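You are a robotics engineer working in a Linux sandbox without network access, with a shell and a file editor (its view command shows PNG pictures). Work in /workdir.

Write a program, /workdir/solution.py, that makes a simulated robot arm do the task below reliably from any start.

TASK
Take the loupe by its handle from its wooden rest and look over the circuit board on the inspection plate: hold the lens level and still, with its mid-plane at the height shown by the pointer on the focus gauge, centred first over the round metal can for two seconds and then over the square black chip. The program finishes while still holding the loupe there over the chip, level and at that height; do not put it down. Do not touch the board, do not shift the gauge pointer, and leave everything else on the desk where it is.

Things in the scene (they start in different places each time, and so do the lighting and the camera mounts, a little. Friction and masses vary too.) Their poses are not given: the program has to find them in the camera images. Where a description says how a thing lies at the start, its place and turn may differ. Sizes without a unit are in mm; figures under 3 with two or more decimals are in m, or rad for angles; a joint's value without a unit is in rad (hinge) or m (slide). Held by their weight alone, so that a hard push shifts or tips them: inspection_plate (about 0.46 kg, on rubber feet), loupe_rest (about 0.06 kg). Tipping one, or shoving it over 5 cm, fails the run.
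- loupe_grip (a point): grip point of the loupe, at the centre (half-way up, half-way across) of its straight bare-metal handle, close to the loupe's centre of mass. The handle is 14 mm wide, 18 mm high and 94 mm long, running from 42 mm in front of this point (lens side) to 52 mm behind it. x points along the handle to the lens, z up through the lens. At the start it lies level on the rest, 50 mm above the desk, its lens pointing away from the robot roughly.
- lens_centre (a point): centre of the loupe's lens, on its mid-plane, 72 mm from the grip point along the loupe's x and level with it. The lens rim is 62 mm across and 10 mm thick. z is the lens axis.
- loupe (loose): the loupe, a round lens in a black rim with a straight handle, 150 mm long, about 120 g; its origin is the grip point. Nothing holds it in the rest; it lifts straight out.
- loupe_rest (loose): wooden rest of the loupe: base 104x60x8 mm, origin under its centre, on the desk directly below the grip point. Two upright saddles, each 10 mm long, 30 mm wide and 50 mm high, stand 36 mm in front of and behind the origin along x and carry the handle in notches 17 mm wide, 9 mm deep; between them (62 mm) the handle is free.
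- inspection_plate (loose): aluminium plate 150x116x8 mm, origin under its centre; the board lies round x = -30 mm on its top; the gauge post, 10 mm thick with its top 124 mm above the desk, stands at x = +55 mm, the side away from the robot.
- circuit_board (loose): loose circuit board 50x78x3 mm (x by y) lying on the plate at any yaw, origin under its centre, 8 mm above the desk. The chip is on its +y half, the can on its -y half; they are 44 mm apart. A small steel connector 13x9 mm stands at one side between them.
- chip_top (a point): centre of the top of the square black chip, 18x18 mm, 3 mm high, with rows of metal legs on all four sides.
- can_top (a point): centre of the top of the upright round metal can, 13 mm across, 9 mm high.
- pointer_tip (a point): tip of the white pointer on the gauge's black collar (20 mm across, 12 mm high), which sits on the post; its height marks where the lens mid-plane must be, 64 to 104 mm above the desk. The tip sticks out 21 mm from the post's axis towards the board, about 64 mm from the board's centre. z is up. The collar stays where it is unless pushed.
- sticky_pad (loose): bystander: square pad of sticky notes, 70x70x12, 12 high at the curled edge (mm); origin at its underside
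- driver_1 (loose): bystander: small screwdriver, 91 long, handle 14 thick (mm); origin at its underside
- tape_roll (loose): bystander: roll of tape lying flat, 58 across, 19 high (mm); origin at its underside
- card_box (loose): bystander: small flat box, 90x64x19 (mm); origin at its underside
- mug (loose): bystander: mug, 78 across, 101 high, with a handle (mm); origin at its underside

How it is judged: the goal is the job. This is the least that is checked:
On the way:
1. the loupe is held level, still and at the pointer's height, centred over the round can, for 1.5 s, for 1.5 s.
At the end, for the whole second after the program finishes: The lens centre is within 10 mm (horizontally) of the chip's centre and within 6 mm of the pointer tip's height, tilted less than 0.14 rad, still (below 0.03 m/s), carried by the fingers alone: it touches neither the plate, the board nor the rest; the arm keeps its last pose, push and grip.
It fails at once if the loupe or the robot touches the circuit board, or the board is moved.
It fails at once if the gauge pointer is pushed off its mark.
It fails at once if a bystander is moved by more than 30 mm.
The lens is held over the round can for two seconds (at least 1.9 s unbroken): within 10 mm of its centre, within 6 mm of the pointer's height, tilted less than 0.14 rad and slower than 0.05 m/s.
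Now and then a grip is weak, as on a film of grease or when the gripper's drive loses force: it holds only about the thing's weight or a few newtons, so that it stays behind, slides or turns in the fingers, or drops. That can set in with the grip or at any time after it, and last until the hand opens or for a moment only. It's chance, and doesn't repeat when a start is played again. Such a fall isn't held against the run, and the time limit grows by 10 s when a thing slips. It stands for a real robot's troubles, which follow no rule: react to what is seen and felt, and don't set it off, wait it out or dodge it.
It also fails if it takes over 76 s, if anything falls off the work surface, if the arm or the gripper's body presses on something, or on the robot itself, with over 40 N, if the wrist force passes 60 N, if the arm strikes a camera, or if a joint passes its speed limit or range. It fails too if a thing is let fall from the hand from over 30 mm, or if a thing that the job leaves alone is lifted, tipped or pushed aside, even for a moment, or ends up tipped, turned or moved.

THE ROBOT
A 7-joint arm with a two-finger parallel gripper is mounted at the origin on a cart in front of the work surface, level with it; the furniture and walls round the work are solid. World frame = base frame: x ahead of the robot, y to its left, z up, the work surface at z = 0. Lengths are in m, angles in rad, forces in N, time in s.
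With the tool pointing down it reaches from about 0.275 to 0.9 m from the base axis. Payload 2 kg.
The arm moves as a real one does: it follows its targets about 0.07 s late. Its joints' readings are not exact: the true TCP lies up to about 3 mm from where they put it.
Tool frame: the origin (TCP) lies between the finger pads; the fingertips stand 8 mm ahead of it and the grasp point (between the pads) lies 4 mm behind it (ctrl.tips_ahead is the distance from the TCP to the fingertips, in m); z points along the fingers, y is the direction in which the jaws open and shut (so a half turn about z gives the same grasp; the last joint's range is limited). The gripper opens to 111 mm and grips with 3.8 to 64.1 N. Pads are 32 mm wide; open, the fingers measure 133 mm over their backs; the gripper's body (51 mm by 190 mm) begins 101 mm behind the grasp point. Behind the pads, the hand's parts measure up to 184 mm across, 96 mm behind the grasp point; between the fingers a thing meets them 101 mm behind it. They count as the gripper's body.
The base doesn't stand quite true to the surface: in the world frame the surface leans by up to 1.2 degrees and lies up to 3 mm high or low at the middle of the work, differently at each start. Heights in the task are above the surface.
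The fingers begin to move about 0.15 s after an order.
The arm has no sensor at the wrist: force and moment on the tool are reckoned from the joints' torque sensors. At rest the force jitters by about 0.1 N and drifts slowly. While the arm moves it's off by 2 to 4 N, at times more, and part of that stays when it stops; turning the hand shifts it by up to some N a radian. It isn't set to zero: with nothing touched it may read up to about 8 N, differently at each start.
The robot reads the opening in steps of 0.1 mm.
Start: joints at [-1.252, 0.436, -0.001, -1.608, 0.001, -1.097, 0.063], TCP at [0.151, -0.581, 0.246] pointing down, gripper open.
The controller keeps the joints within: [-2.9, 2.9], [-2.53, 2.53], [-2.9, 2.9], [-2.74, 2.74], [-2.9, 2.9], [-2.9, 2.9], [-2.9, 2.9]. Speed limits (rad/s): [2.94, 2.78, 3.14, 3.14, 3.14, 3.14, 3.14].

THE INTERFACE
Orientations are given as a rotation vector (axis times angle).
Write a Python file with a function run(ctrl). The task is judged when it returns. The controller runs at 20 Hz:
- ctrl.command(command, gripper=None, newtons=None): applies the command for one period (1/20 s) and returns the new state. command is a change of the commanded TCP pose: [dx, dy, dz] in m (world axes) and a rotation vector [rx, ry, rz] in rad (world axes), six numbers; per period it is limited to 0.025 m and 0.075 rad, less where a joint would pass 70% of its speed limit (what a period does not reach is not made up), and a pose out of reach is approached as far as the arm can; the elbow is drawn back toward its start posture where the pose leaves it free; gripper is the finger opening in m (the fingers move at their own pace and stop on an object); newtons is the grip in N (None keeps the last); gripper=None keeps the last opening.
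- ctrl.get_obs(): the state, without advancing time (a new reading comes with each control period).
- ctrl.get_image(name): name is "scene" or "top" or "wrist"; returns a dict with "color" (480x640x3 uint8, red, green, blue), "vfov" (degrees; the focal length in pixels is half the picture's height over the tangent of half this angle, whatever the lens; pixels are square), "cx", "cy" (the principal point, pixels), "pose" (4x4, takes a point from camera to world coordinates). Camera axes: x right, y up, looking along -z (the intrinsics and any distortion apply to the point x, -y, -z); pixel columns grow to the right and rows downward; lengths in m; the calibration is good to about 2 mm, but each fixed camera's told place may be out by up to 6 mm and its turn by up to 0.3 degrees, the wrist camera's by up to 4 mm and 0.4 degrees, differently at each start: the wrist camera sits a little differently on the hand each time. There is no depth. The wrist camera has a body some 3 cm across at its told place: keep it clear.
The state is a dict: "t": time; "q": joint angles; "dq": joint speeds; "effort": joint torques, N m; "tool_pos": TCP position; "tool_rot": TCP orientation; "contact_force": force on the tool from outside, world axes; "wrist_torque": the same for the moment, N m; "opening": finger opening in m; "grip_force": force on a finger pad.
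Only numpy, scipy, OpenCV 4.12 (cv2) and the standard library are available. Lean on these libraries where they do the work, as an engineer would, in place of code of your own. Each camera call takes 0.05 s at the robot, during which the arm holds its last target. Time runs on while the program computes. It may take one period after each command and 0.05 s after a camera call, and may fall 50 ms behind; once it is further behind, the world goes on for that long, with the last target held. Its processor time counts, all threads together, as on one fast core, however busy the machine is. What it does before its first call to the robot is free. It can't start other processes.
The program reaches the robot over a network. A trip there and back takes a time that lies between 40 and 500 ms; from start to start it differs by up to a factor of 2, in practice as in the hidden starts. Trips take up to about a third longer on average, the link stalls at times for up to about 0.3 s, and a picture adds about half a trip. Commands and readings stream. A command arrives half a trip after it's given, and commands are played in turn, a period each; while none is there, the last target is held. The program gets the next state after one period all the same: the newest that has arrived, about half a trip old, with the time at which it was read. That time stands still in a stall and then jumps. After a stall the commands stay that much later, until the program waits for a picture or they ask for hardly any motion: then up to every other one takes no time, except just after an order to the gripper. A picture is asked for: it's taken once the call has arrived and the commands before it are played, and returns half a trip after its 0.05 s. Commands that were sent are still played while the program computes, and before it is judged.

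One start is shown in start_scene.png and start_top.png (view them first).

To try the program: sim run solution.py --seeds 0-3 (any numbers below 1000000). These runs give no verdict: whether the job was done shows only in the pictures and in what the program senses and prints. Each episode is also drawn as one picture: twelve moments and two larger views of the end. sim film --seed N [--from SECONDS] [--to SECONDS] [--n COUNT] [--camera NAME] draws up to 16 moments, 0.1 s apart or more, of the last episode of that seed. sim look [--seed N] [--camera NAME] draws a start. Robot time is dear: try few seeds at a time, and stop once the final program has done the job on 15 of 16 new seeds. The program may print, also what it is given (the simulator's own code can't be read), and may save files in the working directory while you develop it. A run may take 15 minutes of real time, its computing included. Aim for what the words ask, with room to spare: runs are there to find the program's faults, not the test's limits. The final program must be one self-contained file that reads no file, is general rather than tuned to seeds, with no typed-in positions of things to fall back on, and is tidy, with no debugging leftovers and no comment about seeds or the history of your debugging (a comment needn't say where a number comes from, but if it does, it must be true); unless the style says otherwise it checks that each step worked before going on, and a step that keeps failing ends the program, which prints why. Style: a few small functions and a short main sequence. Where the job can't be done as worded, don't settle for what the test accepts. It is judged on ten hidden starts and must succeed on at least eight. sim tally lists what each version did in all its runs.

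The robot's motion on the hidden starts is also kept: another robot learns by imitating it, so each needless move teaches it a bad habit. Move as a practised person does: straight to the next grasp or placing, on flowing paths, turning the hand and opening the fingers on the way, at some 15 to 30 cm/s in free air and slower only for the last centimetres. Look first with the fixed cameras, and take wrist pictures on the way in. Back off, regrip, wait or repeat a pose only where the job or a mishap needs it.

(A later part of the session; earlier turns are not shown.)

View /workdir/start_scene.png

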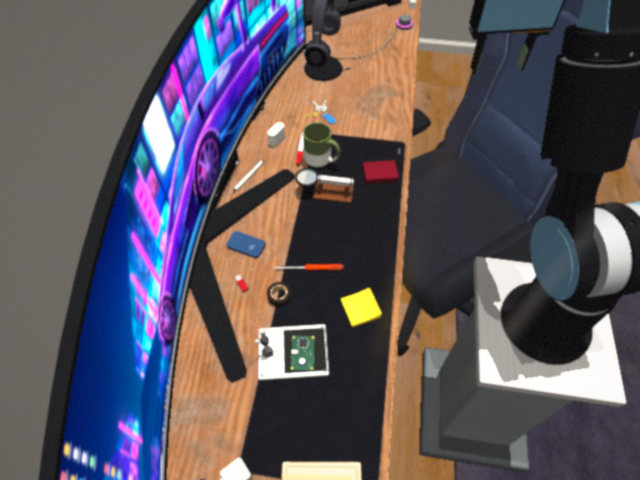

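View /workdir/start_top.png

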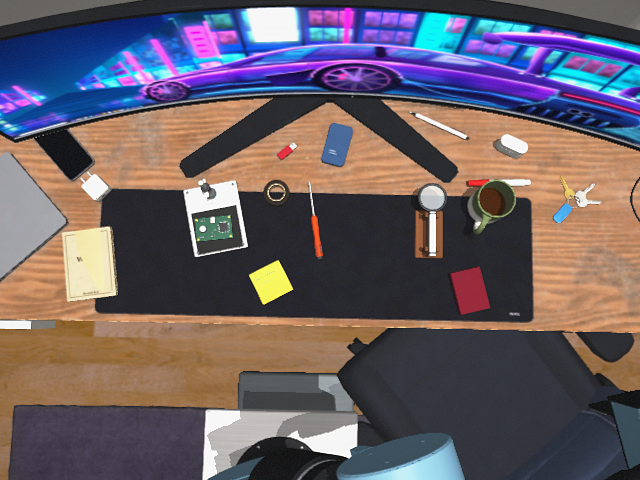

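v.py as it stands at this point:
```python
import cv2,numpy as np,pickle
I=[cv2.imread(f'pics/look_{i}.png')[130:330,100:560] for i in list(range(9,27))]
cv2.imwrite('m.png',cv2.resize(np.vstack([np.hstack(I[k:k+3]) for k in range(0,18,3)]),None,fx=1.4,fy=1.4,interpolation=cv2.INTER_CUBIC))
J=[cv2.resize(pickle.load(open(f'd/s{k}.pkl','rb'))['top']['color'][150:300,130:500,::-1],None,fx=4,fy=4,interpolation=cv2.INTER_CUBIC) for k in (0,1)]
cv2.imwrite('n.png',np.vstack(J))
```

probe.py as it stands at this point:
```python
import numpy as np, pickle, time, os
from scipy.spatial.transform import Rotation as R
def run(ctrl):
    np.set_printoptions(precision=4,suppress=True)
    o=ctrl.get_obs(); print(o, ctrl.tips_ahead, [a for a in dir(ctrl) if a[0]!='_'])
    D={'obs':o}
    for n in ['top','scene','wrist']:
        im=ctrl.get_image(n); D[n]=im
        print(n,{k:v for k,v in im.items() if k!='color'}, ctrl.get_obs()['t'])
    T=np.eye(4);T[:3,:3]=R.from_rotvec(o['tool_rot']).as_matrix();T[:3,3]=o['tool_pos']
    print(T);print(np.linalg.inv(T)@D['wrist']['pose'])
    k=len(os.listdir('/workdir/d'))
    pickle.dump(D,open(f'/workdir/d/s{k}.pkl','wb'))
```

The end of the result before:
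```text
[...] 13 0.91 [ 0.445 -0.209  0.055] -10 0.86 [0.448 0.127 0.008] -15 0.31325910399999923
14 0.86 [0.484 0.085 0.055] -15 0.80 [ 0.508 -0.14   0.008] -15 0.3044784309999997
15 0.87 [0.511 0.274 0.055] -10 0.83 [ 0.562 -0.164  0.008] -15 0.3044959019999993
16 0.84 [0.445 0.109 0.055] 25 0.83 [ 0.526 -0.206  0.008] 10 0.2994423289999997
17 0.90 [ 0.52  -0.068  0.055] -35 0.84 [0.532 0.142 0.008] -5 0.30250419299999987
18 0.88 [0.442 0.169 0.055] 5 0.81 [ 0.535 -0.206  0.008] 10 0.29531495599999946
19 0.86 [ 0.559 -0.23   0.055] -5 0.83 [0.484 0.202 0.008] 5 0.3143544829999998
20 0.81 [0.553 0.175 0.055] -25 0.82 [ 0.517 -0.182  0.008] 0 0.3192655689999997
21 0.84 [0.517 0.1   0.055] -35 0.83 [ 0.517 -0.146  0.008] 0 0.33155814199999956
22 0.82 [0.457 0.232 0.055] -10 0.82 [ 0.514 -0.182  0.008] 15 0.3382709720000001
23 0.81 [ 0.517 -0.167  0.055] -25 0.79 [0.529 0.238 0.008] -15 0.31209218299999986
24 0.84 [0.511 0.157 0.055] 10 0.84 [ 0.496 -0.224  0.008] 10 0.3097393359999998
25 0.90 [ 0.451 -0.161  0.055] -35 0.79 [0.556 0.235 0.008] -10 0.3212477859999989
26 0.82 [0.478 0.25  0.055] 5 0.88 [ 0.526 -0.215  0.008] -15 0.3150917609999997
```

```bash
cd /workdir; cat base.py > probe.py; cat >> probe.py <<'E'
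import pickle,os
def run(ctrl):
    np.set_printoptions(precision=4,suppress=True)
    D=[];L=[]
    def pic(n,tag):
        im=ctrl.get_image(n); im['tag']=tag; im['obs']=ctrl.get_obs(); im['cmd']=(S['p'].copy(),S['yaw']); D.append(im); return im
    o=ctrl.get_obs(); x=Rot.from_rotvec(o['tool_rot']).apply([1,0,0])
    S=dict(p=o['tool_pos'].copy(),yaw=np.arctan2(x[1],x[0]))
    def cmd(c,**k):
        o=ctrl.command(c,**k); L.append((S['p'].copy(),o)); return o
    def go(p,yaw,v=.25,**k):
        p0,y0=S['p'].copy(),S['yaw']; n=int(max(np.linalg.norm(p-p0)/v,abs(yaw-y0)/.8,.4)*20)+1
        for i in range(1,n+1):
            s=.5-.5*np.cos(np.pi*i/n); q=p0+(p-p0)*s; y=y0+(yaw-y0)*s
            c=np.r_[q-S['p'],0,0,y-S['yaw']]; S['p'],S['yaw']=q,y; cmd(c,**k)
    def wait(n,**k):
        for i in range(n): o=cmd(np.zeros(6),**k)
        return o
    top=pic('top','top'); pic('scene','scene')
    _,g,a=match(top,loupe_pat,.055,np.radians(np.arange(-60,61,3)));_,pl,b=match(top,plate_pat,.008,np.radians(np.arange(-30,31,3)))
    print(g,a,pl,b)
    go(np.r_[g[:2],.17],a,gripper=.06); pic('wrist','h17');wait(5);pic('wrist','h17b')
    go(np.r_[g[:2],.11],a); pic('wrist','h11')
    go(np.r_[g[:2],.048],a,v=.1); wait(4);pic('wrist','atgrip')
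    o=wait(25,gripper=0,newtons=30); print(o);pic('wrist','closed')
    go(np.r_[g[:2],.15],a,v=.15); pic('wrist','lift');print(ctrl.get_obs())
    Rz=Rot.from_euler('z',b); side=np.sign(g[1]-pl[1])
    for k,(x,y,z) in enumerate([(-.05,.14,.17),(-.05,.10,.15),(-.03,.10,.17),(-.07,.07,.15),(-.1,0,.15),(-.11,0,.115)]):
        go(np.r_[pl[:2],0]+Rz.apply([x,y*side,z]),b); pic('wrist',f'p{k}')
    pic('scene','endscene');pic('top','endtop')
    k=len(os.listdir('/workdir/d'))
    pickle.dump((D,L),open(f'/workdir/d/e{k}.pkl','wb'))
E
sim run probe.py --seeds 1-2; cat > v.py <<'E'
import cv2,numpy as np,pickle,sys
D,L=pickle.load(open(sys.argv[1],'rb'))[:2]
I=[cv2.putText(d['color'][...,::-1].copy(),d.get('tag',''),(5,470),0,1,(0,0,255),2) for d in D[2:]]
while len(I)%3: I.append(I[0]*0)
cv2.imwrite(sys.argv[2],np.vstack([np.hstack(I[k:k+3]) for k in range(0,min(12,len(I)),3)]))
E
python3 v.py d/e2.pkl m.png; python3 v.py d/e3.pkl n.png
```

View /workdir/m.png

View /workdir/n.png

```text
seed 1: ran (17.92 s, 0.37 s of it while the program computed)
  peaks (forces smoothed over 0.04 s; joint_speed as a share of its limit): {'wrist_N': 6.39, 'joint_speed': 0.27}
  printed:
    [0.526 0.145 0.055] -0.10471975511965978 [ 0.544 -0.137  0.008] -0.05235987755982989
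    {'t': 8.8, 'q': array([ 0.2832,  0.5925,  0.0754, -1.9429, -0.074 , -0.6075,  0.5111]), 'dq': array([ 0.0326,  0.0073, -0.0435,  0.0122,  0.0411, -0.001 , -0.039 ]), 'effort': array([  1.7642, -33.3815,  -4.924 ,   8.6623,   0.3155,  -0.3725,
             0.1301]), 'tool_pos': array([0.5265, 0.145 , 0.0488]), 'tool_rot': array([-3.1369,  0.1642, -0.0019]), 'contact_force': array([0.9815, 1.5101, 5.0204]), 'wrist_torque': array([-0.0307,  0.148 ,  0.2142]), 'grip_force': 29.996839463710785, 'opening': 0.013908}
    {'t': 10.35, 'q': array([ 0.3039,  0.4447,  0.0468, -1.8654, -0.0274, -0.8299,  0.4693]), 'dq': array([ 0.0002,  0.0355,  0.    , -0.0004,  0.0013,  0.0002,  0.0003]), 'effort': array([ -0.1236, -33.1696,  -3.8916,   9.6193,  -0.0723,  -0.7993,
             0.1602]), 'tool_pos': array([0.5266, 0.1452, 0.1513]), 'tool_rot': array([-3.1365,  0.1643, -0.0031]), 'contact_force': array([ 3.2575,  1.75  , -2.3775]), 'wrist_torque': array([0.0852, 0.0196, 0.2525]), 'grip_force': 29.996196627616882, 'opening': 0.013908}
seed 2: ran (17.62 s, 0.3 s of it while the program computed)
  peaks (forces smoothed over 0.04 s; joint_speed as a share of its limit): {'wrist_N': 6.22, 'joint_speed': 0.24}
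  printed:
    [ 0.472 -0.281  0.055] -0.7853981633974483 [0.559 0.217 0.008] -0.2617993877991494
    {'t': 7.2833, 'q': array([-0.4835,  0.6076,  0.0215, -1.9179, -0.0216, -0.6154,  0.3371]), 'dq': array([ 0.0167,  0.0044, -0.0225,  0.006 ,  0.0231, -0.0004, -0.0211]), 'effort': array([  2.6079, -36.2066,  -4.739 ,  10.3197,  -0.0955,  -0.2263,
            -0.0964]), 'tool_pos': array([ 0.4723, -0.2814,  0.0485]), 'tool_rot': array([ 2.9022, -1.2021,  0.0015]), 'contact_force': array([-1.1341, -0.0239,  1.8077]), 'wrist_torque': array([ 0.2455, -0.121 ,  0.0034]), 'grip_force': 29.98095989227295, 'opening': 0.013908}
    {'t': 8.8667, 'q': array([-0.4686,  0.4586,  0.0014, -1.8452, -0.0008, -0.8348,  0.3185]), 'dq': array([ 0.0001,  0.0389, -0.    ,  0.0021,  0.0003,  0.0013,  0.0003]), 'effort': array([  1.0631, -34.9192,  -4.2205,  11.6574,  -0.5116,  -0.5296,
            -0.0225]), 'tool_pos': array([ 0.4727, -0.2813,  0.1514]), 'tool_rot': array([ 2.9023, -1.2021,  0.0046]), 'contact_force': array([ 0.5828, -0.7804, -5.956 ]), 'wrist_torque': array([ 0.2539, -0.2503,  0.0687]), 'grip_force': 29.964328408241272, 'opening': 0.013908}
seed 1 drawn, picture: /workdir/pics/film_4_1.png
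seed 2 drawn, picture: /workdir/pics/film_4_2.png
2 run
```

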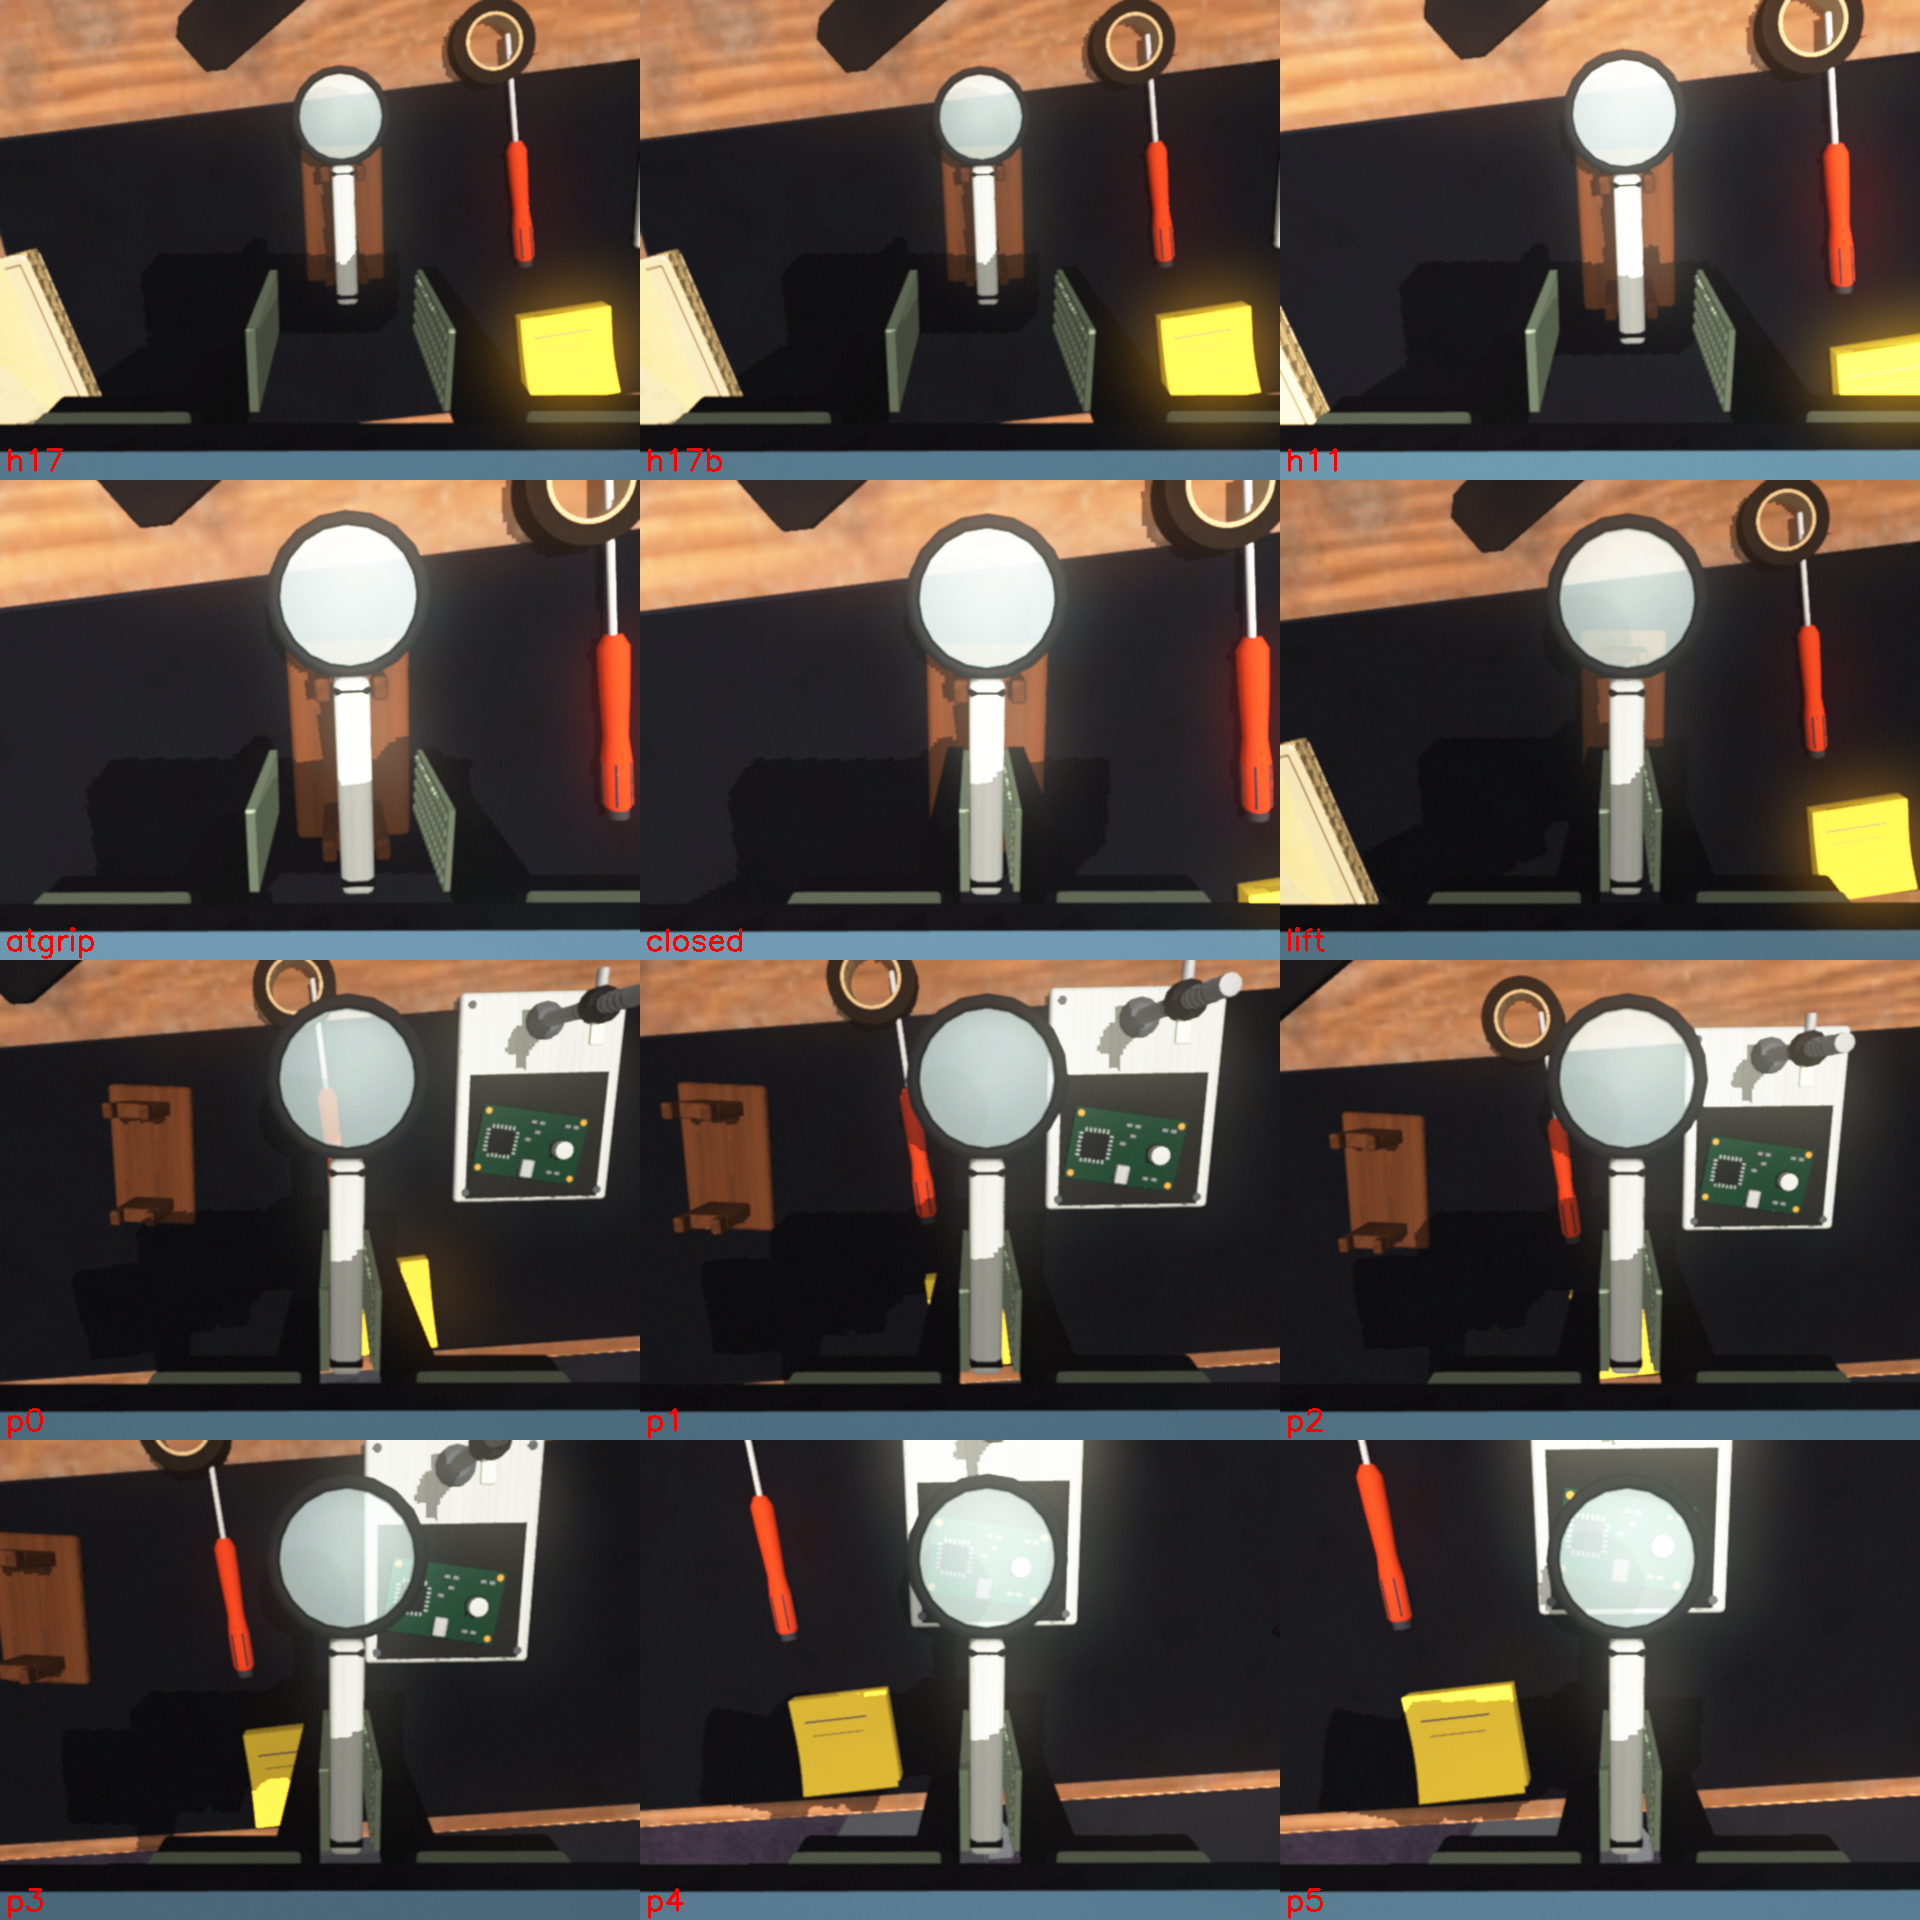

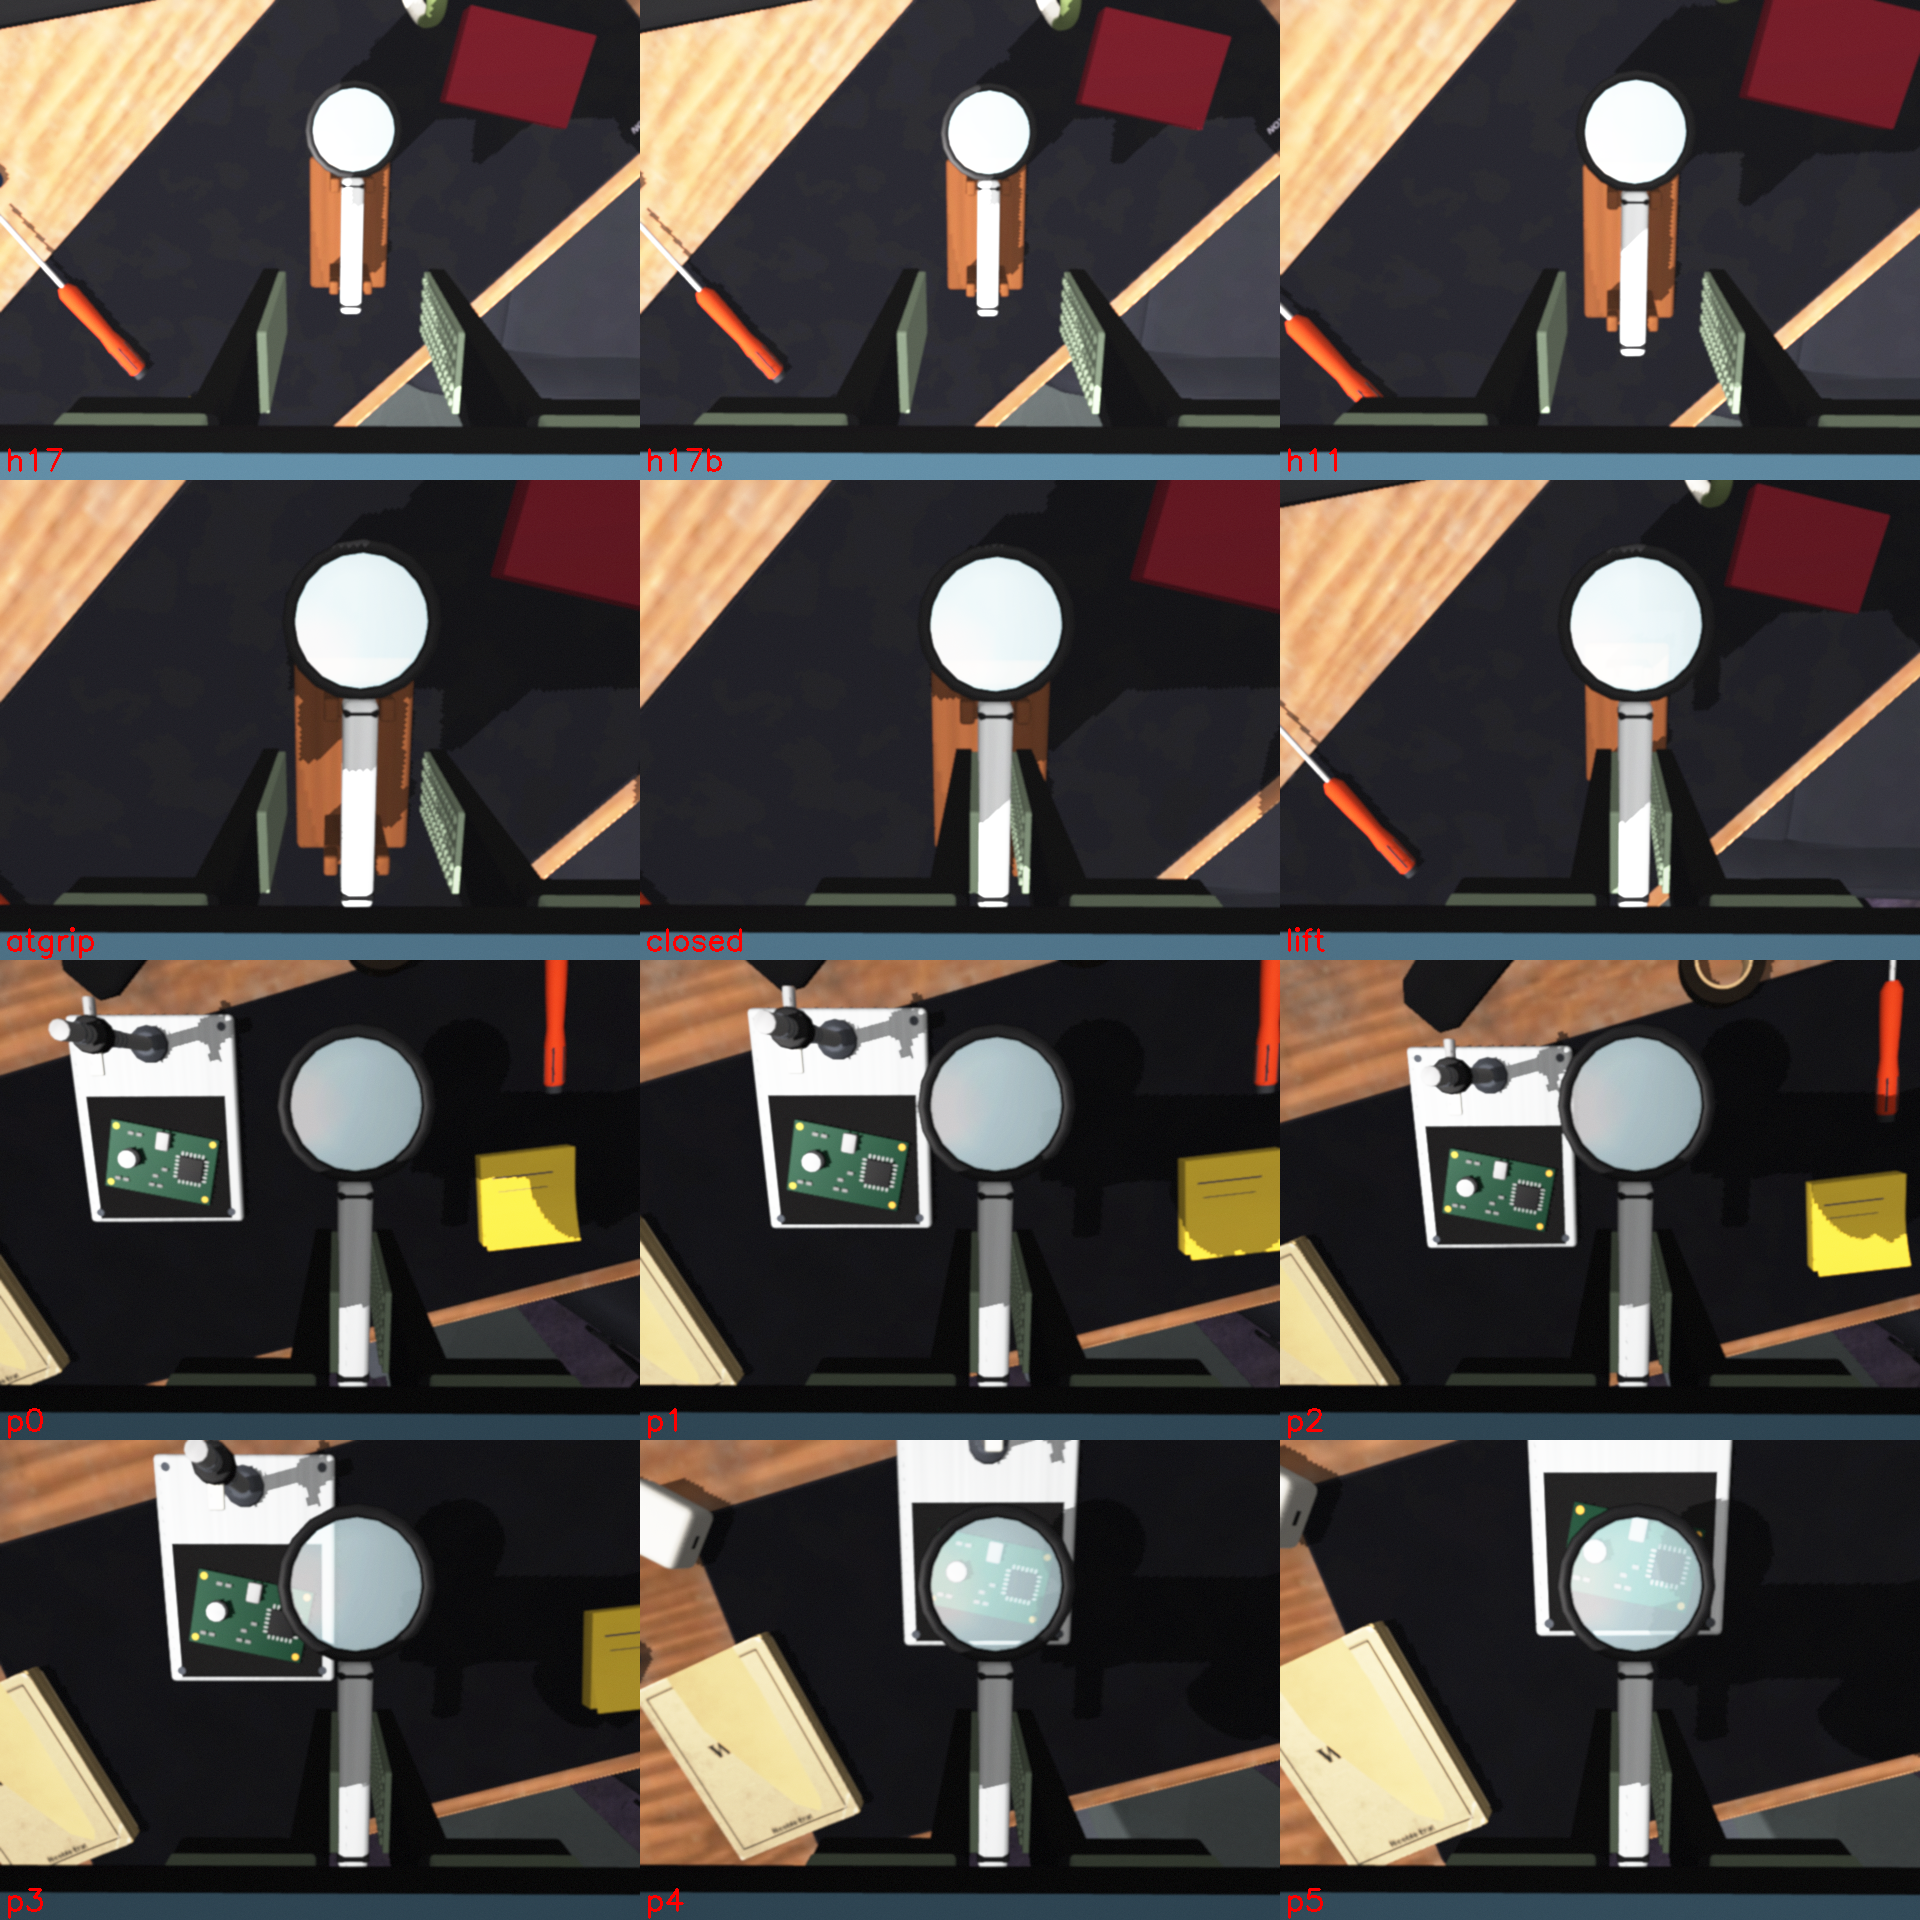

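```bash
cd /workdir; cat > z.py <<'E'
import cv2,numpy as np,pickle
A={d['tag']:d for d in pickle.load(open('d/e2.pkl','rb'))[0]};B={d['tag']:d for d in pickle.load(open('d/e3.pkl','rb'))[0]}
def c(d,x,y,w=160,h=120,s=6): return cv2.resize(d['color'][y:y+h,x:x+w,::-1],None,fx=s,fy=s,interpolation=cv2.INTER_CUBIC)
cv2.imwrite('m.png',np.vstack([np.hstack([c(A['p1'],460,0),c(A['p2'],440,40)]),np.hstack([c(B['p0'],35,25),c(B['p1'],100,15)])]))
cv2.imwrite('n.png',np.vstack([np.hstack([c(A['p1'],400,100,190,160,5),c(B['p0'],70,120,190,160,5)]),np.hstack([c(A['p1'],255,25,190,200,5),c(B['p0'],260,55,190,200,5)])]))
E
python3 z.py
```

View /workdir/m.png

View /workdir/n.png

View /workdir/pics/film_4_2.png

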